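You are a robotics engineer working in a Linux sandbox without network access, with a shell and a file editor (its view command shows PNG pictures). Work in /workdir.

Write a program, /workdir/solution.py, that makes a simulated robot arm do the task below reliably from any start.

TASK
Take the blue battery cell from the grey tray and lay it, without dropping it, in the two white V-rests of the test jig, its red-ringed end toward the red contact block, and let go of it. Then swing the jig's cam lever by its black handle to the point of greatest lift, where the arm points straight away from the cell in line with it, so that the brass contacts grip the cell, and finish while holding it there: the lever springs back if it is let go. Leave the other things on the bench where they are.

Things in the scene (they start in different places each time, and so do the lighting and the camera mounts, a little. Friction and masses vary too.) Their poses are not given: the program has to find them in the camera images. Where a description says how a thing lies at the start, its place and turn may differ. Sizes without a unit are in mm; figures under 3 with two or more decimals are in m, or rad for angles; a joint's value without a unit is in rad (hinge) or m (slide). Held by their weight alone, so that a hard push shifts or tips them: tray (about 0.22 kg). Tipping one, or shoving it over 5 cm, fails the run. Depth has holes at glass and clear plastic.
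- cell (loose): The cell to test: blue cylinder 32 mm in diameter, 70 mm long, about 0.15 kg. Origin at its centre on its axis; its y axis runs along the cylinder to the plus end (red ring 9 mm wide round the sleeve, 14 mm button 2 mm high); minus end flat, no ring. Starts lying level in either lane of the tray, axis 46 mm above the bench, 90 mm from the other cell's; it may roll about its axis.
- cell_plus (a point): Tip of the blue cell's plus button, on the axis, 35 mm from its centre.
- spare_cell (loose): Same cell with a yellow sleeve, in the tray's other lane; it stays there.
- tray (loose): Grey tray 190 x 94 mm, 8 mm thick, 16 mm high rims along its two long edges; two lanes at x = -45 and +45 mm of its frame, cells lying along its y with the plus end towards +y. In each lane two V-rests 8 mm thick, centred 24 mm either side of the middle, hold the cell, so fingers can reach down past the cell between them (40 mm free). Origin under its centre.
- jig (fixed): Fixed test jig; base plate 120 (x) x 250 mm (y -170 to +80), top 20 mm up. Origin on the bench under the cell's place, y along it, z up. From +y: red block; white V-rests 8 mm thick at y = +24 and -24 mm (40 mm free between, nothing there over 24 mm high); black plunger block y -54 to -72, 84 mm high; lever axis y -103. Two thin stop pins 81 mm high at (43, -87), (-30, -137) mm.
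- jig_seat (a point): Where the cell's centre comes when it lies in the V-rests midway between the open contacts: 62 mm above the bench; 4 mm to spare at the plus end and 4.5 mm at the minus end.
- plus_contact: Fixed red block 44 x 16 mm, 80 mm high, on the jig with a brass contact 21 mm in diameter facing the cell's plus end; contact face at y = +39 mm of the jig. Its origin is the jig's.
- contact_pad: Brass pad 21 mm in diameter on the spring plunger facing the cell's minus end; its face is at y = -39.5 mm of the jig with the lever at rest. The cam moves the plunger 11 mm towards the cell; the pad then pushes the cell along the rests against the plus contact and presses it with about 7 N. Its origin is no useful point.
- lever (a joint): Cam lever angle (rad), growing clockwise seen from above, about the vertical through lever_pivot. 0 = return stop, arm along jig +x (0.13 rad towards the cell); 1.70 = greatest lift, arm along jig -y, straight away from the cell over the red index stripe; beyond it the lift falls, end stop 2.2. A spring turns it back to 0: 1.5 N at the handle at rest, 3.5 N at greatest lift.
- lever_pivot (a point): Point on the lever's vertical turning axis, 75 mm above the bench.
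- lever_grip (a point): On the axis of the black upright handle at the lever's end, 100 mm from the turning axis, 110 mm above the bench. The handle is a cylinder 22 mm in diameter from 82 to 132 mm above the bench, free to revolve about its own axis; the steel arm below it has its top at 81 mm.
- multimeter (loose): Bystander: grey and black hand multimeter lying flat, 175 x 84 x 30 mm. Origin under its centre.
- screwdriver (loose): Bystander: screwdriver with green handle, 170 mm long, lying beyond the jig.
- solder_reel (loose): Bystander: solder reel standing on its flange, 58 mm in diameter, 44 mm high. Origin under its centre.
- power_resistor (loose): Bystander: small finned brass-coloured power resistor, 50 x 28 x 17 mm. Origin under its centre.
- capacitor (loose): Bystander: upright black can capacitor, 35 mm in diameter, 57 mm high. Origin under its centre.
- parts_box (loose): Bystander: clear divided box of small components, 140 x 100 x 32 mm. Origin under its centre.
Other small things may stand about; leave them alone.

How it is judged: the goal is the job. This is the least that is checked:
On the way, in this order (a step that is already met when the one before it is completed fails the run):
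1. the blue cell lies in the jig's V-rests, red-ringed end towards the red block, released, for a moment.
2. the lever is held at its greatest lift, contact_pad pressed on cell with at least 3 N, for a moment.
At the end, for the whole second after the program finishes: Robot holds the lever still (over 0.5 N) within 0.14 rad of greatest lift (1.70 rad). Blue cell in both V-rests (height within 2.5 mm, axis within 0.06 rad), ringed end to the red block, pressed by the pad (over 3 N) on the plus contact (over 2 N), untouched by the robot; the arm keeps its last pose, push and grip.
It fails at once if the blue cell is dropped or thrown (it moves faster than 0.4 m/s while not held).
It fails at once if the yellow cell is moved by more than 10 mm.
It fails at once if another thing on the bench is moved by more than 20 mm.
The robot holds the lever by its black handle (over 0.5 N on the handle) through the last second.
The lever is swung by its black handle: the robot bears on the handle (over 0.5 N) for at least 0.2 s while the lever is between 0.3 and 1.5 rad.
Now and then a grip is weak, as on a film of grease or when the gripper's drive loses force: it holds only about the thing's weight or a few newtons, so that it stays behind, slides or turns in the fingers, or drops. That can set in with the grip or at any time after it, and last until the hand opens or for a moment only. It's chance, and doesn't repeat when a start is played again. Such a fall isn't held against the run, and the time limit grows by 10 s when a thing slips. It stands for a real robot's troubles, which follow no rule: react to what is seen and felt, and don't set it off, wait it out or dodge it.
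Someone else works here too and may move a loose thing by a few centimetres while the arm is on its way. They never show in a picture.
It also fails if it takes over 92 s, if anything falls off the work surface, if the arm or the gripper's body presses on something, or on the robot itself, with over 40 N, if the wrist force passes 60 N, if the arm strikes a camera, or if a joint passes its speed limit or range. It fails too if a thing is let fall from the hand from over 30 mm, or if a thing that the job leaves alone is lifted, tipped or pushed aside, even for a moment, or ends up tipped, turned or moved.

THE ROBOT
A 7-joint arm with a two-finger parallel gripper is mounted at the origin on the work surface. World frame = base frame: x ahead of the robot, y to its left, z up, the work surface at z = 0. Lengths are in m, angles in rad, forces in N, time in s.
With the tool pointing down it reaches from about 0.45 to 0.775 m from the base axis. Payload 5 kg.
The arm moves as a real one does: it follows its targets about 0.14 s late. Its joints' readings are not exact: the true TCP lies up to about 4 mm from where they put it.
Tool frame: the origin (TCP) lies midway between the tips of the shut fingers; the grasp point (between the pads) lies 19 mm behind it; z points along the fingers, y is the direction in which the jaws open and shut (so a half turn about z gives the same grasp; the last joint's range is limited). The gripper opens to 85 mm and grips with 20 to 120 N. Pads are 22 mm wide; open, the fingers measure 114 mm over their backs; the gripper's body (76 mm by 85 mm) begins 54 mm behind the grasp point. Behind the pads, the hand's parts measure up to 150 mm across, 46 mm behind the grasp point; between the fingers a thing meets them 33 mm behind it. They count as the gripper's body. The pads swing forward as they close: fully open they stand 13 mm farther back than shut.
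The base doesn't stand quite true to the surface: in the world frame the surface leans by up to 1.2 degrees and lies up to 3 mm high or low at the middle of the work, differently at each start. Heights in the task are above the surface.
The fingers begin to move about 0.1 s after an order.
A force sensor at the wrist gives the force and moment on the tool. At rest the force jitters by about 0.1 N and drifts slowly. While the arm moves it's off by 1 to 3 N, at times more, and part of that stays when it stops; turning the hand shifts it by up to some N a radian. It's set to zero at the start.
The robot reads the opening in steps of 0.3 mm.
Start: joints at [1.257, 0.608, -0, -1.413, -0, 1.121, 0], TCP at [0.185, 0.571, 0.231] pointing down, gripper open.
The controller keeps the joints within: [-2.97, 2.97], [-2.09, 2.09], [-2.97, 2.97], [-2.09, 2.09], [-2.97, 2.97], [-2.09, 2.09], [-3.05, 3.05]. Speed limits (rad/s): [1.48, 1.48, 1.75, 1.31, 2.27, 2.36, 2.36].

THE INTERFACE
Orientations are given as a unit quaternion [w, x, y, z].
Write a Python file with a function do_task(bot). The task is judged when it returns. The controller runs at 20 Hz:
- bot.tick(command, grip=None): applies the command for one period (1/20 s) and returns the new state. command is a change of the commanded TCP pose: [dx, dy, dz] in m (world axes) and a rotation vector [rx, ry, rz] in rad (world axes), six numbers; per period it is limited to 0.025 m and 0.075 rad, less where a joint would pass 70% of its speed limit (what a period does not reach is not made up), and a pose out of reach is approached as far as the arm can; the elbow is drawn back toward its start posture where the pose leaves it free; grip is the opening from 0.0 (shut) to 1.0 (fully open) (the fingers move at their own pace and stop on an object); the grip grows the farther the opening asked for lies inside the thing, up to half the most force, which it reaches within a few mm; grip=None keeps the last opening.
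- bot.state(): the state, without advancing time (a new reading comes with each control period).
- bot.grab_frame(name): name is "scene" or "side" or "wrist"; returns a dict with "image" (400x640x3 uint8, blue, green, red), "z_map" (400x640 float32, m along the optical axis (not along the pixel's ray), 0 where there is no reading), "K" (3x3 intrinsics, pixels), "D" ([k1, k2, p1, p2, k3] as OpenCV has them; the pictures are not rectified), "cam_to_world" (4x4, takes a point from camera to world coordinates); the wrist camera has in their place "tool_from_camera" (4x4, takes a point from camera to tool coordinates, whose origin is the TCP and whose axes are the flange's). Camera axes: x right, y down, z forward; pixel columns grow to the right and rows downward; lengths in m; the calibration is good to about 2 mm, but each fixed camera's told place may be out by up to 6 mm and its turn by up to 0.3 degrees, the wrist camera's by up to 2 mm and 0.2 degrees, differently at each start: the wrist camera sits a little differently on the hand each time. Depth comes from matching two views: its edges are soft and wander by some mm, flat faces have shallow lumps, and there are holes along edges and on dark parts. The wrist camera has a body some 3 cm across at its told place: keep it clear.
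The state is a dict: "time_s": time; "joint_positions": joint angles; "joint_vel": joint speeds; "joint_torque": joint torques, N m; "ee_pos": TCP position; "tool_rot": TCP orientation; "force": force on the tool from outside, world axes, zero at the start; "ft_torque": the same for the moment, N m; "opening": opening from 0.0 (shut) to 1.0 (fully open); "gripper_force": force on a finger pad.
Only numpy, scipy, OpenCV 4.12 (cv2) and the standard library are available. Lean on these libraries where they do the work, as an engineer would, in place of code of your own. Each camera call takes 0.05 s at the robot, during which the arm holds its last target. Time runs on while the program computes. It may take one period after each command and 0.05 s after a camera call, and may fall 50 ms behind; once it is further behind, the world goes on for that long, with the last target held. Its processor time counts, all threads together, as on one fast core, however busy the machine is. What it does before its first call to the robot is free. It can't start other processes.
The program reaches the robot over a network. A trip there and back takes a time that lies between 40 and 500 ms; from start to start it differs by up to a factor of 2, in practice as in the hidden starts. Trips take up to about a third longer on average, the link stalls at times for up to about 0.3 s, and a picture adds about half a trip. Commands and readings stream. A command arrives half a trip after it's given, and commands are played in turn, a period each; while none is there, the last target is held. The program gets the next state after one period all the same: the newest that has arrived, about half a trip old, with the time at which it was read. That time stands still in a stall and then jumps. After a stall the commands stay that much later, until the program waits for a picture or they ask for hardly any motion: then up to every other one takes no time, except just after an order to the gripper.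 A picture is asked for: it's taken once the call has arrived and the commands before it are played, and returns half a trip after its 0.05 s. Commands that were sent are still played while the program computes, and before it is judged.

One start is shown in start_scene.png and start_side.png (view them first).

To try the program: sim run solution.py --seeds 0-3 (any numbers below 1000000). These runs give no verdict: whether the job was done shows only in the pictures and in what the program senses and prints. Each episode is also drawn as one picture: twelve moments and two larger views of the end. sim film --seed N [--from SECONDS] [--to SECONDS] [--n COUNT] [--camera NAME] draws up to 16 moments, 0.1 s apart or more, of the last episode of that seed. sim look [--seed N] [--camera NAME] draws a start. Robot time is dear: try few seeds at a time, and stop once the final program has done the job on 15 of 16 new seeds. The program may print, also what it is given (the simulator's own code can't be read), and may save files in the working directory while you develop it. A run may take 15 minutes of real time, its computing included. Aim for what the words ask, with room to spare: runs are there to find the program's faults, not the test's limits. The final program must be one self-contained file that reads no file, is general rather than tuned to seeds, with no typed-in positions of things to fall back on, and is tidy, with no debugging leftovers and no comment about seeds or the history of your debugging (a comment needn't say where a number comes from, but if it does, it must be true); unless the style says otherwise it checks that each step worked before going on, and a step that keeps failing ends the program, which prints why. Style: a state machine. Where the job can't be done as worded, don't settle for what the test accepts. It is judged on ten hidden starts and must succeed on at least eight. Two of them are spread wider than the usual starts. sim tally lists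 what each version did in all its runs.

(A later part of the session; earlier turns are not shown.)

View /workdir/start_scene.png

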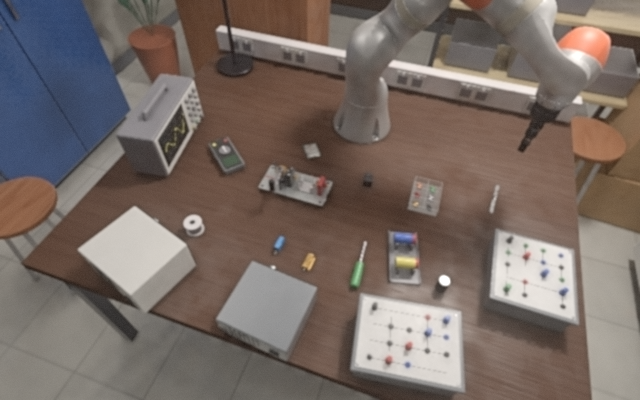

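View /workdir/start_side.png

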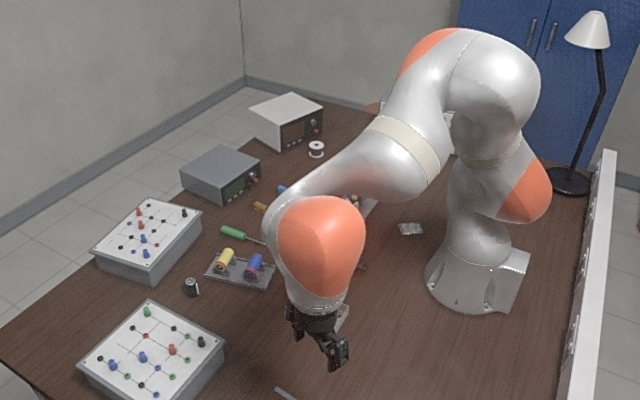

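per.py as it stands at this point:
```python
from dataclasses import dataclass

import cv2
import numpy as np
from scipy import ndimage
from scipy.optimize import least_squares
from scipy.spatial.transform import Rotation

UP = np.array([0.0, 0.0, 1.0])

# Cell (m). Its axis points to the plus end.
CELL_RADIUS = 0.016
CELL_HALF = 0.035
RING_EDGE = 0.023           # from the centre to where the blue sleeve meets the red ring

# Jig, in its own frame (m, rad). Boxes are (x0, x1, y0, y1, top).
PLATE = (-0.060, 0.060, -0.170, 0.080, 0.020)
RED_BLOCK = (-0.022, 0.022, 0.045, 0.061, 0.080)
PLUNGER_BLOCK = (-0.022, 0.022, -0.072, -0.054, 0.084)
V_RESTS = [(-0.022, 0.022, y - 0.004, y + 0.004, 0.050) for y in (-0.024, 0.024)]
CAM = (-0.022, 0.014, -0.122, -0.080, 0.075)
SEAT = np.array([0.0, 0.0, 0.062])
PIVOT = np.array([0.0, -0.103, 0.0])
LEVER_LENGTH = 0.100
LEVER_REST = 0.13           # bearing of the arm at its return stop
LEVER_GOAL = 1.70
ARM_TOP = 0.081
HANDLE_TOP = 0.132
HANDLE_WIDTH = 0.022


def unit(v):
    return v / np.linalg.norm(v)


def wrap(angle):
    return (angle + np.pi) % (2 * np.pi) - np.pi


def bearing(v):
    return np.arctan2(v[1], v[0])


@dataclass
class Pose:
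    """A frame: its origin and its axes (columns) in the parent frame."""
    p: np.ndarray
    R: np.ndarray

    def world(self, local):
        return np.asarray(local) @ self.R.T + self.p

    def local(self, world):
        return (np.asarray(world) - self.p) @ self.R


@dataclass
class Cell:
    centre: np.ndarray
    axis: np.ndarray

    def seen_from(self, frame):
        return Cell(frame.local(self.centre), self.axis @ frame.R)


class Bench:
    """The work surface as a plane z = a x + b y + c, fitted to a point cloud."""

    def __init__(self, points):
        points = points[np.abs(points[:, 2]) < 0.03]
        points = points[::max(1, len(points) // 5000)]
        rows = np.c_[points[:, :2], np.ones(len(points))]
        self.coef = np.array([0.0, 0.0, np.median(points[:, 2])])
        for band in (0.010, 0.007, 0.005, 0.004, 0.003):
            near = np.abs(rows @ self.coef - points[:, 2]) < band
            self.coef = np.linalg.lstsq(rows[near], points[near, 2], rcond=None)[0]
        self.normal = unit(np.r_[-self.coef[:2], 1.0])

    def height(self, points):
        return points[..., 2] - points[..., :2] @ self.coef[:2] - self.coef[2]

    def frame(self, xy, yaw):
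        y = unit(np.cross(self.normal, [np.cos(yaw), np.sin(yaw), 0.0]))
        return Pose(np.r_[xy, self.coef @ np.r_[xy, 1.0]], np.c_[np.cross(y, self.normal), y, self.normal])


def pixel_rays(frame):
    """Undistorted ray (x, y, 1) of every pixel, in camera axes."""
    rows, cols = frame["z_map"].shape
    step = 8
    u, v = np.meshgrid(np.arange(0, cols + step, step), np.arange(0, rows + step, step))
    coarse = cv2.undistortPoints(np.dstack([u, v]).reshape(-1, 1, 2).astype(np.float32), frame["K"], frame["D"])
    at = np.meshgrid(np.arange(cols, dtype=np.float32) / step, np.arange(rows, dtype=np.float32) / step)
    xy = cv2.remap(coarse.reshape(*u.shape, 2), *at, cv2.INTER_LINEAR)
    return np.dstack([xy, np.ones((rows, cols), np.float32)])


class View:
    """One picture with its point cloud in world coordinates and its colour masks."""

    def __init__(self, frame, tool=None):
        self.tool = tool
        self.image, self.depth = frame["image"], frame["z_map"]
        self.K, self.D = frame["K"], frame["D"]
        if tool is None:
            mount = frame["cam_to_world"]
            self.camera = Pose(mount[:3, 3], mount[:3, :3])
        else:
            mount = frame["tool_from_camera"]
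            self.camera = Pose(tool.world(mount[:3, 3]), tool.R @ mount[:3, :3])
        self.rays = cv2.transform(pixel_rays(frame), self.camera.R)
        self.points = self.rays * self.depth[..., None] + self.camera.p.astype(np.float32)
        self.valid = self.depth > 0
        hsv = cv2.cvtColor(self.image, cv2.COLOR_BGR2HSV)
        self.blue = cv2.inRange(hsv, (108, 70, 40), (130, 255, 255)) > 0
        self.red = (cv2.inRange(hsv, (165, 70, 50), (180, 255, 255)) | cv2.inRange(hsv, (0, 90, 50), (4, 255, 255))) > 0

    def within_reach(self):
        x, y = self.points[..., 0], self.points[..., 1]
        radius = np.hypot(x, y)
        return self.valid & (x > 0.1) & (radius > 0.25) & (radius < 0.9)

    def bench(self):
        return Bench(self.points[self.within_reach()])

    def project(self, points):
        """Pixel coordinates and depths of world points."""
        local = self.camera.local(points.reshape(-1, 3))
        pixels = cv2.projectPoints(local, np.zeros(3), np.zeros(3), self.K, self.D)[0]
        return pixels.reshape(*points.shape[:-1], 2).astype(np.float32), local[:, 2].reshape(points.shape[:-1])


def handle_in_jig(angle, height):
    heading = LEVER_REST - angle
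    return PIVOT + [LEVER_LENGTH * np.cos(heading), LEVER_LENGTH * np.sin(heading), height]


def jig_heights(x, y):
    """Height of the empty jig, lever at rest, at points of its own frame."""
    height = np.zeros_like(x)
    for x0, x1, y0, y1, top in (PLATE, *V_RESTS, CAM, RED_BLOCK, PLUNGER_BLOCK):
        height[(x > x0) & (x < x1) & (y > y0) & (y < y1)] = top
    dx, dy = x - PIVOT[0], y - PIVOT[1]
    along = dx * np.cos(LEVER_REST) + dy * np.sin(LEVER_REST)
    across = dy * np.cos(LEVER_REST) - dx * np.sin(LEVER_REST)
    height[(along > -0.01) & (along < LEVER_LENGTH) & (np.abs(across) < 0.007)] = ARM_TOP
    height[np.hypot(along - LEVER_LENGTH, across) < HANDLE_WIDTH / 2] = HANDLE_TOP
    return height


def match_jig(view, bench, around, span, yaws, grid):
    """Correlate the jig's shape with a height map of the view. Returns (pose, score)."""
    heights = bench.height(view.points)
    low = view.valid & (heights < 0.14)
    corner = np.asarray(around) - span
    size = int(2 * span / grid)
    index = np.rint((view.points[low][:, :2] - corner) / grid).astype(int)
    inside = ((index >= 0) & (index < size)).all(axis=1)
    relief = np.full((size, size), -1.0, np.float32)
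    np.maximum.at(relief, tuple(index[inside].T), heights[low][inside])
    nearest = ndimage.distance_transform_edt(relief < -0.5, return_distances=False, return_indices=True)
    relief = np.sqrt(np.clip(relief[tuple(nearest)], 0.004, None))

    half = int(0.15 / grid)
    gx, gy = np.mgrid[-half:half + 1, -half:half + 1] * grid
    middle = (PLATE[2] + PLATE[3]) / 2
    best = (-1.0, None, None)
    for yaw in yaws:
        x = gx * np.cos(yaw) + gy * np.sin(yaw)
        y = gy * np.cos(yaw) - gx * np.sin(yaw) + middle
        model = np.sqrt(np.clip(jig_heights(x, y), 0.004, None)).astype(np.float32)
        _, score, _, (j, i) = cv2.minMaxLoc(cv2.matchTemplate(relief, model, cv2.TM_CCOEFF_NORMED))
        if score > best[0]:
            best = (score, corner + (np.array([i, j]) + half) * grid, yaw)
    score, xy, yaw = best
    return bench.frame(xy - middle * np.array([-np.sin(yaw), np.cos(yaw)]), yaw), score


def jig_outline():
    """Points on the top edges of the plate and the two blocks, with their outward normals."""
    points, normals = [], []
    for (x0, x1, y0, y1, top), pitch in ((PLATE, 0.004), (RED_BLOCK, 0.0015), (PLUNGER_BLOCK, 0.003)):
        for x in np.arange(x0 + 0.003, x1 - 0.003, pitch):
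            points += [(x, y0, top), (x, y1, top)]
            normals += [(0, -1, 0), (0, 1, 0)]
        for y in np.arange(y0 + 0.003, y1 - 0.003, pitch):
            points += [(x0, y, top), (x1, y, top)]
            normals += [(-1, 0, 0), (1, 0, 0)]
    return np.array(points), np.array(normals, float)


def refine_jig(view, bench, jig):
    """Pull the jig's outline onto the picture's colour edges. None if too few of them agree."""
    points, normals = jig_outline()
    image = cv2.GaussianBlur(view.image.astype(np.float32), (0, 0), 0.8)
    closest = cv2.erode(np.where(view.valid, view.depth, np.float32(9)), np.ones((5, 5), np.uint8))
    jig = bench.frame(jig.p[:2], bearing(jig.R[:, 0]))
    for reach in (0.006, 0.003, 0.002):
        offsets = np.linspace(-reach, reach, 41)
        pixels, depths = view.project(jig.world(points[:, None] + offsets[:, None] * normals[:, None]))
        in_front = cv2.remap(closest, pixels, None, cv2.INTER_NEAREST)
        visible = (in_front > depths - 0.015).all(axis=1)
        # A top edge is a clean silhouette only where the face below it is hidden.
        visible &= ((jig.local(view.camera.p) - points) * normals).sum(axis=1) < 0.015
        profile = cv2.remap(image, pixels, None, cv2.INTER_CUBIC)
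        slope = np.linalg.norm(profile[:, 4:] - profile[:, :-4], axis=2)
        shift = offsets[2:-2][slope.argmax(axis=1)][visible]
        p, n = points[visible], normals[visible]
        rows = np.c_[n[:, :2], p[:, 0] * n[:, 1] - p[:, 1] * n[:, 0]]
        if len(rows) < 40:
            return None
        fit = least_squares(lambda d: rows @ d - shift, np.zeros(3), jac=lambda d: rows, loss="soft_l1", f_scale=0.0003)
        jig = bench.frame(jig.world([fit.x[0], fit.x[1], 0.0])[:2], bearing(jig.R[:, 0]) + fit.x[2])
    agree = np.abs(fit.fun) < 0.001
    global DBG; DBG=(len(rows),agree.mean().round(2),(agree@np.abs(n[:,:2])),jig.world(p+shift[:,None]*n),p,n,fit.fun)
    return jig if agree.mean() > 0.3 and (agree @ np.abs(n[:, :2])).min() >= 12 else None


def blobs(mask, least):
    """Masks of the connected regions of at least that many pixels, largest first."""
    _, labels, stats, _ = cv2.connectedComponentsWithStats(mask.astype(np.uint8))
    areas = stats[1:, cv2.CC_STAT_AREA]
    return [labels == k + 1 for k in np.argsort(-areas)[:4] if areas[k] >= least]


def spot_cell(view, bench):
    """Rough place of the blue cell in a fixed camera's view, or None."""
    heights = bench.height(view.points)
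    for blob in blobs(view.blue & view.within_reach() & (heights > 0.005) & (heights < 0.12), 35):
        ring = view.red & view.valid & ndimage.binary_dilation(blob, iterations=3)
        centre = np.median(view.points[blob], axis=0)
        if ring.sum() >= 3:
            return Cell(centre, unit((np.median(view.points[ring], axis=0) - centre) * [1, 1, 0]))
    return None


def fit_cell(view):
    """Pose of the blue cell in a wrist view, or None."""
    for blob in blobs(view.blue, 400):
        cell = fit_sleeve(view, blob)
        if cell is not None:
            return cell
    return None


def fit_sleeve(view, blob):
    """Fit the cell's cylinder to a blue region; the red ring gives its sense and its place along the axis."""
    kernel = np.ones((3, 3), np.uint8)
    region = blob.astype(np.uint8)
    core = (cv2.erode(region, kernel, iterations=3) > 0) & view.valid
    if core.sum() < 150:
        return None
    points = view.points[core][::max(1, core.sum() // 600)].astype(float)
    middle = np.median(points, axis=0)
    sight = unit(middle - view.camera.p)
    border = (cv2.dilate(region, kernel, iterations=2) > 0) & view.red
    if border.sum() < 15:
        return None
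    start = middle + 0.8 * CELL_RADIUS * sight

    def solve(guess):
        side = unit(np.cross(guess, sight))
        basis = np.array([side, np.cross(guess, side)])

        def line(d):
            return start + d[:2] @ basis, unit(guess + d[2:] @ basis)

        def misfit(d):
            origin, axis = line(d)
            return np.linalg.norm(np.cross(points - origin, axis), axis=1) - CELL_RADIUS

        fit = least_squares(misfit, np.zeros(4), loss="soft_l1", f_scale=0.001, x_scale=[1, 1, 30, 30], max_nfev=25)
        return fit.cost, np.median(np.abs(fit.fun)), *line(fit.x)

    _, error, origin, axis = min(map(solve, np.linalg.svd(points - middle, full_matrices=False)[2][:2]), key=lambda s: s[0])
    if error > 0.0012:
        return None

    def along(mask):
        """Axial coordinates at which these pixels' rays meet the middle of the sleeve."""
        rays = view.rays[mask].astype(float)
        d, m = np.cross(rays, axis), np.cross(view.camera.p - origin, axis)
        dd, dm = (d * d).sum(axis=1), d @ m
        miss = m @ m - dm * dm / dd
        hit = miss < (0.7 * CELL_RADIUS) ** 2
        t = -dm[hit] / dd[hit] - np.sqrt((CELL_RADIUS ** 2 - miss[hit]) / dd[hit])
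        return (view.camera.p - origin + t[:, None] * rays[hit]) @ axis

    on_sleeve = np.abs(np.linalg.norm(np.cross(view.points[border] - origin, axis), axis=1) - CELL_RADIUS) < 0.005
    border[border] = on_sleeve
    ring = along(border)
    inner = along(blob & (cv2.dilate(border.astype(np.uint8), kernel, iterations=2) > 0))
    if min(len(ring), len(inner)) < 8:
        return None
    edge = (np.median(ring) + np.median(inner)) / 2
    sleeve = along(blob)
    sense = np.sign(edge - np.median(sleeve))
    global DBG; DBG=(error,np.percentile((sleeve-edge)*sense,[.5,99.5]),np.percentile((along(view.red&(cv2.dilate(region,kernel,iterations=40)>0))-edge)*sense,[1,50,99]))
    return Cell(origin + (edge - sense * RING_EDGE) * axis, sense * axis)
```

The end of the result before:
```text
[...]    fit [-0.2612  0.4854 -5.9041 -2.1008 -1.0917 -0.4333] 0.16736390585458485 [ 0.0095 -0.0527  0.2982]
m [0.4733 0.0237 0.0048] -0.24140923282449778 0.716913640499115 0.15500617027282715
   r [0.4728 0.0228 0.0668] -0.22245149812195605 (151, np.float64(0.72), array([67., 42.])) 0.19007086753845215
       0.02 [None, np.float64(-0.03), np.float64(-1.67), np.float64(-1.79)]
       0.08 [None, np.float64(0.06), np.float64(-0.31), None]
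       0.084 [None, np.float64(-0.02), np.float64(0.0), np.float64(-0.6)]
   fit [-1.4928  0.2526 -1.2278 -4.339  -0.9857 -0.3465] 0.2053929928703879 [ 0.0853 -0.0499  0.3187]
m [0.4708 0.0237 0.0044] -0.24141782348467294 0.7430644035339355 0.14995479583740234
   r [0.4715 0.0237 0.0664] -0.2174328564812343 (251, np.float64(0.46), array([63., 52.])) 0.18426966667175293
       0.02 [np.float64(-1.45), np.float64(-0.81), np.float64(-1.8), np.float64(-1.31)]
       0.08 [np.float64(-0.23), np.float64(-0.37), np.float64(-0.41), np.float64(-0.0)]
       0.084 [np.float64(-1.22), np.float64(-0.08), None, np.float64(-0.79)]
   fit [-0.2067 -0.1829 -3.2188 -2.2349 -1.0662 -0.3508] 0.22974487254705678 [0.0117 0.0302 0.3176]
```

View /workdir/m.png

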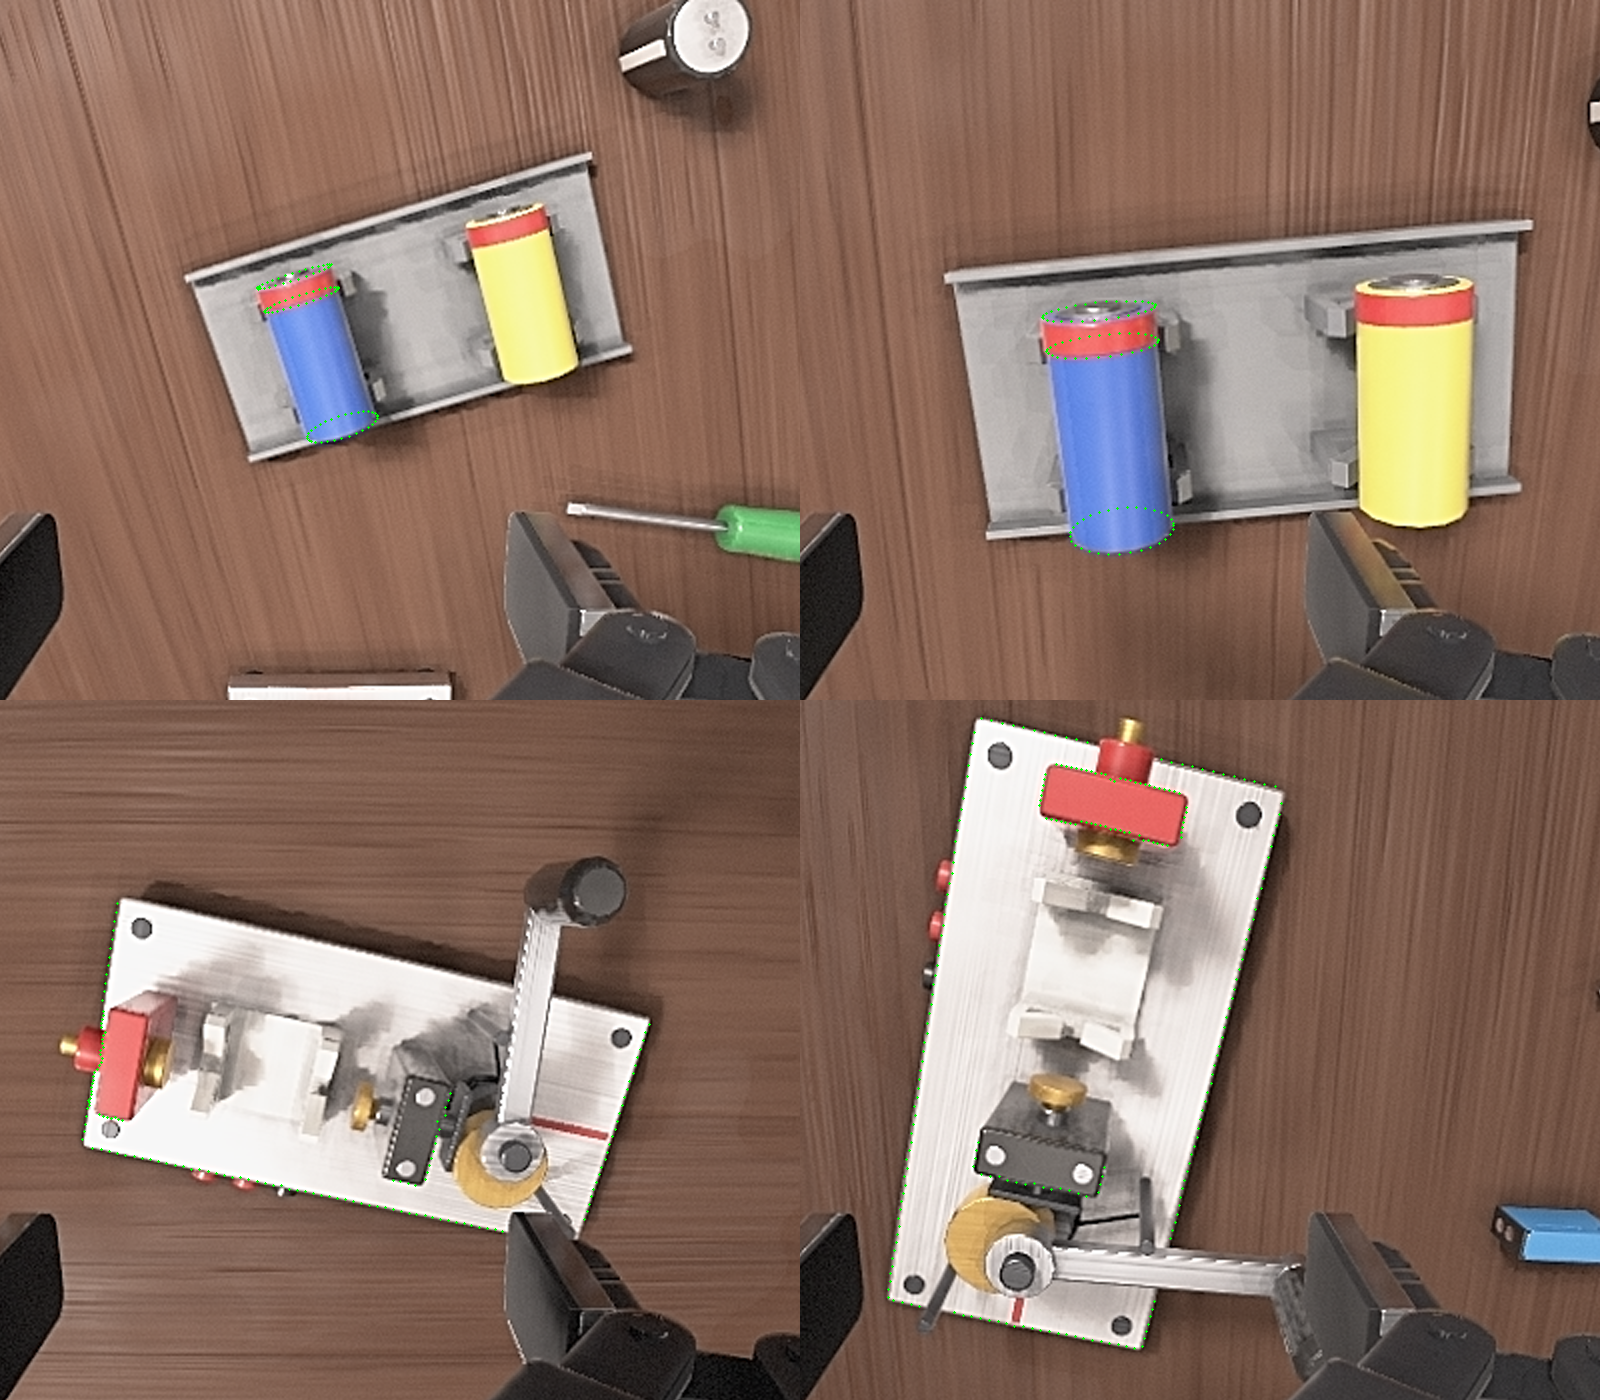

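```bash
cd /workdir; python3 - <<'E'
s=open('per.py').read()
s='\n'.join(l for l in s.split('\n') if 'global DBG' not in l)
s=s.replace("agree.mean() > 0.3","agree.mean() > 0.55")
s=s.replace('''    for (x0, x1, y0, y1, top), pitch in ((PLATE, 0.004), (RED_BLOCK, 0.0015), (PLUNGER_BLOCK, 0.003)):
''','''    for box, bevel, pitch in ((PLATE, 0.0011, 0.004), (RED_BLOCK, 0.0004, 0.0015), (PLUNGER_BLOCK, 0.0004, 0.003)):
        x0, x1, y0, y1, top = np.add(box, bevel * np.array([1, -1, 1, -1, 0]))
''')
s=s.replace('CELL_HALF = 0.035\n','CELL_HALF = 0.035\n')
head='''"""Lay the blue cell in the test jig, then swing the cam lever to its greatest lift and hold it.

The fixed cameras give rough places; the wrist camera measures the jig, the cell and the cell's
seat in the fingers just before each is needed. The job runs as a state machine (class Job).
"""
'''
s=s.replace('''HANDLE_WIDTH = 0.022
''','''HANDLE_WIDTH = 0.022

# Hand and controller (m, rad, s).
PERIOD = 0.05
STROKE = 0.085
GRASP_POINT = np.array([0.0, 0.0, -0.019])
WRIST_RANGE = 2.85          # usable turn of the hand either side of pointing away from the base
HOVER = 0.058               # height of the last look above a grasp or the seat
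HANDLE_GRIP_HEIGHT = 0.096  # of the fingertips above the bench
''')
tail='''

def find_handle(view, bench, jig):
    """Lever angle shown by the top of its handle, or None."""
    top = jig.local(view.points[view.valid & (np.abs(bench.height(view.points) - HANDLE_TOP) < 0.006)]) - PIVOT
    top = top[np.abs(np.hypot(top[:, 0], top[:, 1]) - LEVER_LENGTH) < HANDLE_WIDTH]
    return wrap(LEVER_REST - bearing(np.median(top, axis=0))) if len(top) > 60 else None


# ---------------------------------------------------------------- hand poses

def hand_axes(x, down):
    """Tool axes with x as given and the fingers as near to `down` as that allows."""
    y = unit(np.cross(down, x))
    return np.c_[x, y, np.cross(x, y)]


def level_hand(yaw):
    return hand_axes(np.array([np.cos(yaw), np.sin(yaw), 0.0]), -UP)


def backed_off(pose, distance):
    return Pose(pose.world([0.0, 0.0, -distance]), pose.R)


def within_wrist_range(pose):
    """The pose, turned about the vertical as little as the last joint's range demands."""
    turn = wrap(bearing(pose.R[:, 0]) - bearing(pose.p))
    excess = turn - np.clip(turn, -WRIST_RANGE, WRIST_RANGE)
    return Pose(pose.p, Rotation.from_euler("z", -excess).as_matrix() @ pose.R)


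def hand_overlap(points, opening):
    """Number of points (tool frame) in the way of the hand as it comes in along its fingers."""
    x, y, z = np.abs(points[:, 0]), np.abs(points[:, 1]), points[:, 2]
    pads = (x < 0.014) & (y > CELL_RADIUS) & (y < opening / 2 + 0.013) & (z < 0.003)
    links = (x < 0.022) & (y < opening / 2 + 0.030) & (z < -0.036)
    knuckles = (x < 0.024) & (y < 0.078) & (z < -0.055)
    body = (x < 0.045) & (y < 0.048) & (z < -0.068)
    camera = (x < 0.090) & (y < 0.035) & (z < -0.120)
    return np.count_nonzero(pads | links | knuckles | body | camera)


def plan_grasp(view, bench, cell):
    """The most central and upright grasp with room for the hand: (pose, opening), or None.

    Tool x points to the cell's plus end, so that the wrist camera sees the ring of the held cell.
    """
    outline = view.project(cell.centre + np.linspace(-CELL_HALF, CELL_HALF, 8)[:, None] * cell.axis)
    on_cell = np.zeros(view.depth.shape, np.uint8)
    for pixel, depth in zip(*outline):
        cv2.circle(on_cell, tuple(pixel.astype(int).tolist()), int(view.K[0, 0] * CELL_RADIUS / depth) + 7, 1, -1)
    points = view.points[::2, ::2][(view.valid & (on_cell == 0))[::2, ::2]]
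    own = view.tool.local(points)
    points = points[(own[:, 2] > 0.004) & (np.linalg.norm(points - cell.centre, axis=1) < 0.14)]
    points = points[bench.height(points) > 0.005]
    points = points[::1 + len(points) // 5000]

    pitch = np.arcsin(cell.axis @ bench.normal)
    flat = unit(cell.axis - (cell.axis @ bench.normal) * bench.normal)
    lean = np.clip(pitch, -0.6, 0.6)
    upright = hand_axes(flat * np.cos(lean) + bench.normal * np.sin(lean), -bench.normal)
    options = itertools.product((0.0, 0.25, -0.25, 0.5, -0.5), (0.0, 0.006, -0.006), (0.0, 0.006, 0.012), (0.060, 0.050, 0.041))
    fewest, best = 12, None
    for roll, along, shallow, opening in sorted(
            options, key=lambda o: 3 * abs(o[0]) + 150 * abs(o[1]) + 100 * o[2] - 40 * o[3]):
        axes = upright @ Rotation.from_euler("x", roll).as_matrix()
        pose = Pose(cell.centre + along * cell.axis - axes @ (GRASP_POINT + [0.0, 0.0, shallow]), axes)
        tips = pose.world([[x, y, 0.0] for x in (-0.011, 0.011) for y in (-opening / 2 - 0.007, opening / 2 + 0.007)])
        if bench.height(tips).min() < 0.004:
            continue
        overlap = hand_overlap(pose.local(points), opening)
        if overlap < fewest:
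            fewest, best = overlap, (within_wrist_range(pose), opening)
        if overlap <= 2:
            break
    return best


def pose_to_lay(held, target, up):
    """Tool pose that brings the held cell (tool frame) to the target (world frame)."""
    axes = hand_axes(target.axis, -up) @ hand_axes(held.axis, UP).T
    return Pose(target.centre - axes @ held.centre, axes)


# ---------------------------------------------------------------- arm

class Arm:
    """Streams poses to the robot and keeps track of the commanded one."""

    def __init__(self, bot):
        self.bot = bot
        self.state = bot.state()
        self.target = self.pose

    @property
    def pose(self):
        axes = Rotation.from_quat(self.state["tool_rot"], scalar_first=True).as_matrix()
        return Pose(np.array(self.state["ee_pos"]), axes)

    @property
    def opening(self):
        return self.state["opening"] * STROKE

    @property
    def force(self):
        return np.array(self.state["force"])

    @property
    def time(self):
        return self.state["time_s"]

    def step(self, pose=None, opening=None):
        pose = pose or self.target
        turn = Rotation.from_matrix(pose.R @ self.target.R.T).as_rotvec()
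        grip = None if opening is None else opening / STROKE
        self.state = self.bot.tick(np.r_[pose.p - self.target.p, turn], grip)
        self.target = pose

    def mean_force(self, ticks=4):
        readings = []
        for _ in range(ticks):
            self.step()
            readings.append(self.force)
        return np.mean(readings, axis=0)

    def path(self, goal, speed):
        """Eased poses from the commanded pose to the goal, round the base and within the wrist's range."""
        def coordinates(pose):
            yaw, azimuth = bearing(pose.R[:, 0]), bearing(pose.p)
            lean = Rotation.from_matrix(level_hand(yaw).T @ pose.R).as_rotvec()
            return np.r_[np.hypot(*pose.p[:2]), azimuth, pose.p[2], wrap(yaw - azimuth), lean]

        start = coordinates(self.target)
        change = coordinates(goal) - start
        distance = np.linalg.norm(goal.p - self.target.p)
        turn = max(abs(change[3]), abs(change[3] + change[1])) + 1.5 * np.linalg.norm(change[4:])
        duration = max(1.57 * distance / speed, 1.57 * turn / 1.3, 2.2 * np.sqrt(distance), 0.2)
        for share in ease(duration):
            radius, azimuth, z, wrist, *lean = start + share * change
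            yield Pose(np.array([radius * np.cos(azimuth), radius * np.sin(azimuth), z]),
                       level_hand(azimuth + wrist) @ Rotation.from_rotvec(lean).as_matrix())

    def move(self, goal, speed=0.3, stop=None, opening=None):
        """Send a move; False if `stop` cut it short."""
        for pose in self.path(goal, speed):
            self.step(pose, opening)
            opening = None
            if stop and stop():
                return False
        return True

    def settle(self, stop=None):
        """Wait until the arm is at its target or has come to rest; False if `stop` fired."""
        start = self.time
        while self.time - start < 2.5:
            self.step()
            if stop and stop():
                return False
            speed = np.abs(self.state["joint_vel"]).max()
            arrived = np.linalg.norm(self.pose.p - self.target.p) < 0.0005
            if speed < 0.012 and (arrived or self.time - start > 1.2):
                break
        return True

    def go(self, goal, speed=0.3, stop=None, opening=None):
        """Move in free space and come to rest, making up what the controller left out."""
        for _ in range(2):
            if not (self.move(goal, speed, stop, opening) and self.settle(stop)):
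                return False
            if np.linalg.norm(self.pose.p - goal.p) < 0.001 and np.abs(self.pose.R - goal.R).max() < 0.01:
                break
            self.target = self.pose
        return True

    def feel(self, goal, speed, limit):
        """Move to the goal; on meeting a force over the limit, draw back from it and return False."""
        rest = self.force

        def blocked():
            return np.linalg.norm(self.force - rest) > limit

        if self.move(goal, speed, blocked) and self.settle(blocked):
            return True
        back = Pose(self.pose.p + 0.003 * UP, self.target.R)
        ticks = int(np.linalg.norm(back.p - self.target.p) / 0.01) + 1
        for p in np.linspace(self.target.p, back.p, ticks + 1)[1:]:
            self.step(Pose(p, back.R))
        self.settle()
        return False

    def touch_down(self, travel):
        """Creep down until something bears the load; False if nothing does within the travel."""
        rest = self.mean_force()
        rate = 0.003
        for _ in range(int(travel / (rate * PERIOD))):
            self.step(Pose(self.target.p - rate * PERIOD * UP, self.target.R))
            if self.force[2] - rest[2] > 2.5:
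                self.step(Pose(self.pose.p, self.target.R))
                return True
        return False

    def set_fingers(self, opening):
        """Order an opening and wait until the fingers have got there or stopped on something."""
        start, before = self.time, self.opening
        self.step(opening=opening)
        since, last = self.time, self.opening
        while self.time - start < 2.5:
            self.step()
            if abs(self.opening - last) > 0.0004:
                since, last = self.time, self.opening
            begun = abs(last - before) > 0.002 or self.time - start > 1.2
            if begun and self.time - since > 0.2:
                break

    def holds(self, width):
        return abs(self.opening - width) < 0.005

    def look(self, camera="wrist"):
        frame = self.bot.grab_frame(camera)
        self.state = self.bot.state()
        return View(frame, self.pose if camera == "wrist" else None)


def ease(duration):
    """Shares from 0 to 1, one per period, that start and end at rest."""
    ticks = int(np.ceil(duration / PERIOD))
    return 0.5 - 0.5 * np.cos(np.pi * np.arange(1, ticks + 1) / ticks)


# ---------------------------------------------------------------- the job

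class GiveUp(Exception):
    """A step keeps failing."""


class Job:
    """Each state is a method that does one step, checks it and returns the next state."""

    TRIES = 4

    def __init__(self, bot):
        self.arm = Arm(bot)
        self.failures = Counter()
        self.state = self.survey
        self.bench = self.jig = None
        self.clutter = None         # points on things that stand on the bench
        self.cell = None            # where the cell lay when last seen, world frame
        self.held = None            # the cell in the tool frame
        self.grasp = self.grasp_opening = None
        self.lever_angle = 0.0
        self.give = np.zeros(2)     # how far the hand has yielded to the handle: outward, upward

    def run(self):
        while self.state:
            print(f"{self.arm.time:5.1f} s  {self.state.__name__}")
            self.state = self.state()

    def retry(self, why, state):
        name = self.state.__name__
        self.failures[name] += 1
        if self.failures[name] >= self.TRIES:
            raise GiveUp(f"{name} failed {self.TRIES} times, last because {why}")
        print(f"         {why}")
        return state

    def travel(self, goal, stop=None, opening=None):
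        """Go to a pose over whatever stands between, and come to rest there."""
        arm = self.arm
        route = np.array([pose.p[:2] for pose in arm.path(goal, 0.3)])
        near = self.clutter[KDTree(route).query(self.clutter[:, :2])[0] < 0.075]
        clear = near[:, 2].max(initial=0.0) + 0.025
        if np.linalg.norm(goal.p[:2] - arm.target.p[:2]) > 0.02 or np.abs(goal.R - arm.target.R).max() > 0.3:
            for end in (arm.target, goal):
                if end.p[2] < clear - 0.003 and not arm.move(Pose(np.r_[end.p[:2], clear], end.R), stop=stop):
                    return False
        return arm.go(goal, stop=stop, opening=opening)

    def measure_jig(self, view):
        """Update the jig's pose from a wrist view; False if its edges don't show."""
        jig = refine_jig(view, view.bench(), self.jig)
        self.jig = jig or self.jig
        return jig is not None

    def over_jig(self, place, heading):
        """Hand pose square to the jig, at a place and with a heading given in its frame."""
        return Pose(self.jig.world(place), self.jig.R @ level_hand(heading))

    def is_seated(self, cell):
        cell = cell.seen_from(self.jig)
        return (np.abs(cell.centre - SEAT) < [0.003, 0.007, 0.0035]).all() and cell.axis[1] > np.cos(0.08)

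    def lost_cell(self):
        return not self.arm.holds(2 * CELL_RADIUS)

    def measure_held(self, view):
        """Update the cell's pose in the hand; returns how far it slid and turned, or None if it's gone."""
        cell = fit_cell(view)
        if cell is None or self.lost_cell():
            return None
        before, self.held = self.held, cell.seen_from(view.tool)
        return np.linalg.norm(self.held.centre - before.centre), np.linalg.norm(self.held.axis - before.axis)

    # -- finding things

    def survey(self):
        view = self.arm.look("scene")
        self.bench = view.bench()
        heights = self.bench.height(view.points)
        self.clutter = view.points[view.within_reach() & (heights > 0.04) & (heights < 0.15)]
        self.jig, score = match_jig(view, self.bench, (0.55, 0.0), 0.6, np.arange(-np.pi, np.pi, 0.1), 0.005)
        if score < 0.55:
            return self.retry("the jig is not in the scene picture", self.survey)
        self.cell = spot_cell(view, self.bench)
        return self.locate_jig

    def locate_jig(self):
        self.travel(within_wrist_range(self.over_jig([0.0, -0.045, 0.21], np.pi / 2)))
        view = self.arm.look()
        yaws = bearing(self.jig.R[:, 0]) + np.arange(-0.15, 0.16, 0.025)
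        jig, score = match_jig(view, view.bench(), self.jig.world([0.0, -0.045, 0.0])[:2], 0.19, yaws, 0.0025)
        if score < 0.5:
            return self.retry("the jig is not under the wrist camera", self.survey)
        self.jig = jig
        if not self.measure_jig(view):
            return self.retry("the jig's edges don't fit the picture", self.locate_jig)
        self.clutter = np.vstack([self.clutter, self.jig.world(handle_in_jig(0.0, HANDLE_TOP))])
        return self.inspect_cell if self.cell else self.search_cell

    def search_cell(self):
        """Look for the cell from high up with all cameras."""
        here = self.arm.target
        self.arm.go(Pose(np.r_[here.p[:2], 0.24], level_hand(bearing(here.R[:, 0]))), opening=STROKE)
        self.cell = fit_cell(self.arm.look())
        for camera in ("scene", "side"):
            self.cell = self.cell or spot_cell(self.arm.look(camera), self.bench)
        if self.cell:
            return self.inspect_cell
        aside = Rotation.from_euler("z", -0.3 if bearing(here.p) > 0 else 0.3).as_matrix()
        self.arm.go(Pose(aside @ self.arm.target.p, aside @ self.arm.target.R))
        return self.retry("no camera sees the blue cell", self.search_cell)

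    def inspect_cell(self):
        """Measure the cell and its surroundings from above and choose a grasp."""
        above = Pose(np.r_[self.cell.centre[:2], 0.16], level_hand(bearing(self.cell.axis)))
        self.travel(within_wrist_range(above), opening=STROKE)
        view = self.arm.look()
        self.cell = fit_cell(view)
        if self.cell is None:
            return self.retry("the cell is not where it was seen", self.search_cell)
        if self.is_seated(self.cell):
            return self.locate_handle
        plan = plan_grasp(view, view.bench(), self.cell)
        if plan is None:
            return self.retry("the fingers have no room beside the cell", self.inspect_cell)
        self.grasp, self.grasp_opening = plan
        return self.reach_cell

    # -- moving the cell

    def reach_cell(self):
        """Stop just over the cell, make sure that it's still there, and put the fingers round it."""
        arm = self.arm
        arm.go(backed_off(self.grasp, HOVER), opening=self.grasp_opening)
        cell = fit_cell(arm.look())
        if cell is None or np.linalg.norm(cell.centre - self.cell.centre) > 0.004 or cell.axis @ self.cell.axis < 0.995:
            self.cell = cell or self.cell
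            return self.retry("the cell has been moved", self.inspect_cell)
        self.grasp = Pose(self.grasp.p + cell.centre - self.cell.centre, self.grasp.R)
        self.cell = cell
        if not arm.feel(self.grasp, 0.06, 8.0):
            arm.move(backed_off(self.grasp, HOVER))
            return self.retry("the fingers met something", self.inspect_cell)
        return self.grip_cell

    def grip_cell(self):
        arm = self.arm
        self.held = self.cell.seen_from(self.grasp)
        arm.set_fingers(0.0)
        if self.lost_cell():
            return self.retry("the fingers did not close on the cell", self.withdraw)
        return self.lift_cell

    def lift_cell(self):
        arm = self.arm
        lifted = arm.go(Pose(self.grasp.p + 0.025 * UP, self.grasp.R), 0.08, self.lost_cell)
        slip = self.measure_held(arm.look()) if lifted else None
        if slip is None:
            return self.retry("the cell stayed behind", self.withdraw)
        if slip[0] > 0.004 or slip[1] > 0.15:
            return self.retry("the cell slips in the fingers", self.put_back)
        return self.carry_cell

    def withdraw(self):
        """Open the hand and take it up, clear of a cell that it does not hold."""
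        self.arm.set_fingers(self.grasp_opening)
        self.arm.move(backed_off(self.arm.target, HOVER), 0.15)
        return self.inspect_cell

    def put_back(self):
        """Set the cell down where it was picked up, to take a fresh grip."""
        arm = self.arm
        down = Pose(self.cell.centre - self.grasp.R @ self.held.centre, self.grasp.R)
        tilt = np.linalg.norm(self.grasp.R @ self.held.axis - self.cell.axis)
        start = Pose(down.p + (0.003 + 0.024 * tilt) * UP, down.R)
        if np.linalg.norm(arm.target.p[:2] - down.p[:2]) > 0.02:
            if not self.travel(Pose(down.p + HOVER * UP, down.R), self.lost_cell):
                return self.search_cell
        if arm.feel(start, 0.05, 6.0):
            arm.touch_down(0.008)
        return self.withdraw

    def seat_pose(self):
        return pose_to_lay(self.held, Cell(self.jig.world(SEAT), self.jig.R[:, 1]), self.jig.R[:, 2])

    def carry_cell(self):
        """Bring the cell over its seat, then measure both in one picture."""
        seat = self.seat_pose()
        if not self.travel(Pose(seat.p + HOVER * UP, seat.R), self.lost_cell):
            return self.retry("the cell fell on the way", self.search_cell)
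        view = self.arm.look()
        if self.measure_held(view) is None:
            return self.retry("the cell is not in the hand", self.search_cell if self.lost_cell() else self.put_back)
        if abs(self.held.axis[2]) > 0.4 or abs(self.held.centre[0]) > 0.008:
            return self.retry("the cell lies too far askew in the fingers", self.put_back)
        self.measure_jig(view)
        return self.lay_cell

    def lay_cell(self):
        """Lower the cell between the contacts until the V-rests bear it, and let go."""
        arm = self.arm
        seat = self.seat_pose()
        up = self.jig.R[:, 2]
        if not arm.go(Pose(seat.p + 0.038 * up, seat.R), 0.1, self.lost_cell):
            return self.retry("the cell fell over the jig", self.search_cell)
        if not arm.feel(Pose(seat.p + 0.003 * up, seat.R), 0.03, 6.0):
            arm.move(Pose(seat.p + HOVER * up, seat.R), 0.1)
            return self.retry("the cell met something above its seat", self.carry_cell)
        if not arm.touch_down(0.008) and not self.lost_cell():
            arm.move(Pose(seat.p + HOVER * up, seat.R), 0.1)
            return self.retry("the V-rests were not felt", self.carry_cell)
        arm.set_fingers(0.052)
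        arm.move(backed_off(arm.target, 0.04), 0.1)
        return self.check_seat

    def check_seat(self):
        self.arm.go(self.over_jig([0.0, -0.03, 0.16], np.pi / 2), opening=STROKE)
        view = self.arm.look()
        self.measure_jig(view)
        self.cell = fit_cell(view)
        if self.cell is None:
            return self.retry("the cell is not in the jig", self.search_cell)
        if not self.is_seated(self.cell):
            return self.retry("the cell does not lie in the V-rests", self.inspect_cell)
        return self.locate_handle

    # -- working the lever

    def lever_pose(self, angle, above=0.0):
        """Hand on the handle, its jaws across the arm so that a pad, not friction, bears the spring."""
        heading = LEVER_REST - angle
        give = self.give[0] * np.array([np.cos(heading), np.sin(heading), 0.0]) + self.give[1] * UP
        return self.over_jig(handle_in_jig(angle, HANDLE_GRIP_HEIGHT + above) + give, heading)

    def locate_handle(self):
        self.travel(self.over_jig([0.01, -0.08, 0.19], LEVER_REST), opening=STROKE)
        view = self.arm.look()
        self.measure_jig(view)
        angle = find_handle(view, view.bench(), self.jig)
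        if angle is None:
            return self.retry("the handle is not in the picture", self.locate_handle)
        self.lever_angle = angle if angle > 0.06 else 0.015
        self.give[:] = 0.0
        return self.grip_handle

    def grip_handle(self):
        arm = self.arm
        arm.go(self.lever_pose(self.lever_angle, 0.05), opening=0.055)
        if arm.feel(self.lever_pose(self.lever_angle), 0.07, 8.0):
            arm.set_fingers(HANDLE_WIDTH - 0.003)
            if arm.holds(HANDLE_WIDTH):
                return self.swing_lever
        return self.retry("the fingers did not close on the handle", self.leave_handle)

    def turn_lever(self, goal):
        """Lead the handle along its arc, yielding to forces across it; False if it is lost or jams."""
        arm = self.arm
        start, rest = self.lever_angle, arm.mean_force() if self.lever_angle < 0.1 else np.zeros(3)
        for share in ease(0.5 + 2.0 * abs(goal - start)):
            force = (arm.force - rest) @ arm.pose.R
            across = np.array([force[0], -force[2]])
            self.give += 8e-5 * PERIOD * (across - np.clip(across, -4.0, 4.0))
            self.lever_angle = start + share * (goal - start)
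            arm.step(self.lever_pose(self.lever_angle))
            if goal > start and (np.linalg.norm(force) > 35.0 or arm.opening < HANDLE_WIDTH - 0.002):
                return False
        return arm.settle()

    def swing_lever(self):
        if not self.turn_lever(LEVER_GOAL):
            return self.retry("the lever jammed or its handle was lost", self.return_lever)
        return self.hold_lever

    def hold_lever(self):
        """Check that the handle is still in the fingers at the goal and the cell in its place."""
        arm = self.arm
        arm.mean_force(10)
        reached = np.linalg.norm(arm.pose.p - self.lever_pose(LEVER_GOAL).p) < 0.005
        if not (reached and arm.holds(HANDLE_WIDTH) and arm.state["gripper_force"] > 1.0):
            return self.retry("the handle is not held at greatest lift", self.return_lever)
        print("The cell lies in the jig and the lever is held at its greatest lift.")
        return None

    def return_lever(self):
        self.turn_lever(0.015)
        return self.leave_handle

    def leave_handle(self):
        self.arm.set_fingers(0.055)
        self.arm.move(backed_off(self.arm.target, 0.07), 0.15)
        return self.check_seat


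def do_task(bot):
    cv2.setNumThreads(1)
    try:
        Job(bot).run()
    except GiveUp as reason:
        print(f"Stopped: {reason}.")
'''
s=s.replace("from dataclasses import dataclass\n","import itertools\nfrom collections import Counter\nfrom dataclasses import dataclass\n").replace("from scipy.spatial.transform","from scipy.spatial import KDTree\nfrom scipy.spatial.transform")
s=s.replace("def unit(v):","# ---------------------------------------------------------------- geometry\n\ndef unit(v):").replace("def pixel_rays(","# ---------------------------------------------------------------- perception\n\ndef pixel_rays(")
open('solution.py','w').write(head+s.rstrip('\n')+'\n'+tail)
E
cat > hook.py <<'E'

# ======== dev harness
import pickle
np.set_printoptions(precision=4,suppress=True,linewidth=200)
_do=do_task
class _B:
    def __init__(s,b): s.b=b;s.log=[];s.fr=[];s.job=None
    def state(s): return s.b.state()
    def tick(s,c,g=None):
        r=s.b.tick(c,g); s.log.append((s.job.state.__name__,s.job.arm.target.p+c[:3],g,r)); return r
    def grab_frame(s,n):
        f=s.b.grab_frame(n); s.fr.append(dict(f,name=n,s=s.b.state(),st=s.job.state.__name__)); return f
_mh=Job.measure_held
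def _mh2(s,v):
    r=_mh(s,v); print('      held',(s.held.centre*1e3).round(1),s.held.axis.round(3),r and np.round(r,4),'open %.1f gf %.1f'%(s.arm.opening*1e3,s.arm.state['gripper_force'])); return r
Job.measure_held=_mh2
_mj=Job.measure_jig
def _mj2(s,v):
    r=_mj(s,v); print('      jig',r,(s.jig.world(SEAT)*1e3).round(1),'%.3f'%bearing(s.jig.R[:,0])); return r
Job.measure_jig=_mj2
_is=Job.is_seated
def _is2(s,c):
    k=c.seen_from(s.jig); print('      cell in jig',(k.centre*1e3).round(1),k.axis.round(3)); return _is(s,c)
Job.is_seated=_is2
_td=Arm.touch_down
def _td2(s,t):
    z=s.target.p[2]; r=_td(s,t); print('      touch',r,'after %.1f'%((z-s.target.p[2])*1e3)); return r
Arm.touch_down=_td2
_m=match_jig
def match_jig(*a):
    r=_m(*a); print('      match %.2f'%r[1],r[0].p.round(3),'%.2f'%bearing(r[0].R[:,0])); return r
_fh=find_handle
def find_handle(*a):
    r=_fh(*a); print('      handle',r); return r
def do_task(bot):
    cv2.setNumThreads(1)
    b=_B(bot); j=b.job=Job(b)
    if '_extra' in globals(): _extra(j)
    try: j.run()
    except GiveUp as e: print('STOP',e)
    finally:
        pk={}
        for n,_,_,r in b.log: pk[n]=max(pk.get(n,0),round(float(np.linalg.norm(r['force'])),1))
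        print('peaks',pk,'give',j.give,'end F',j.arm.force@j.arm.pose.R,j.arm.opening,j.arm.state['gripper_force'])
        if b.log: print('maxq',np.abs([r['joint_positions'] for *_,r in b.log]).max(0).round(2))
        try: b.grab_frame('wrist');b.grab_frame('scene')
        except Exception: pass
        tag='%d'%(b.fr[0]['K'][0,2]*1000%1e5); print('tag',tag)
        pickle.dump((b.fr,b.log),open('d/r_%s.pkl'%tag,'wb'))
E
cat solution.py hook.py > dev.py; sim run dev.py --seeds 0
```

```text
seed 0: ran (50.86 s, 0.15 s of it while the program computed)
  peaks (forces smoothed over 0.04 s; joint_speed as a share of its limit): {'wrist_N': 53.36, 'joint_speed': 0.41}
  printed:
      0.0 s  survey
          match 0.85 [0.466 0.024 0.007] -0.24
      0.3 s  locate_jig
          match 0.80 [0.47  0.024 0.005] -0.22
          jig True [471.4  23.4  66.8] -0.222
      6.8 s  inspect_cell
          cell in jig [ -9.3 266.6  44.5] [-0.27   0.963 -0.002]
     11.3 s  reach_cell
     14.8 s  grip_cell
     15.6 s  lift_cell
          held [ -6.    0.  -12.4] [ 1.    -0.009 -0.002] [0.0006 0.0058] open 30.0 gf 59.3
     17.0 s  carry_cell
          held [ -6.1   0.1 -12.4] [ 1.    -0.011  0.002] [0.0001 0.0039] open 30.0 gf 59.4
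          jig True [471.4  23.5  66.3] -0.222
     20.0 s  lay_cell
          touch True after 4.3
     26.9 s  check_seat
          jig True [471.3  23.4  66.5] -0.222
             the cell is not in the jig
     29.0 s  search_cell
     30.8 s  inspect_cell
          cell in jig [ 0.3  0.6 60.9] [0.012 1.    0.001]
     32.4 s  locate_handle
          jig True [472.1  22.8  67.1] -0.223
          handle -0.010578995847537964
     37.3 s  grip_handle
     42.9 s  swing_lever
     48.5 s  hold_lever
    The cell lies in the jig and the lever is held at its greatest lift.
    peaks {'locate_jig': 3.8, 'inspect_cell': 2.1, 'reach_cell': 2.0, 'grip_cell': 10.6, 'lift_cell': 7.1, 'carry_cell': 4.1, 'lay_cell': 54.9, 'check_seat': 1.9, 'search_cell': 2.4, 'locate_handle': 2.5, 'grip_handle': 5.5, 'swing_lever': 12.6, 'hold_lever': 11.3} give [0.0001 0.0002] end F [ 5.6577 -4.4905 -8.0719] 0.020465690866510535 58.992680311203
    maxq [1.26 0.87 0.29 1.93 0.25 1.12 1.44]
    tag 14989
seed 0 drawn, picture: /workdir/pics/film_4_0.png
1 run
```

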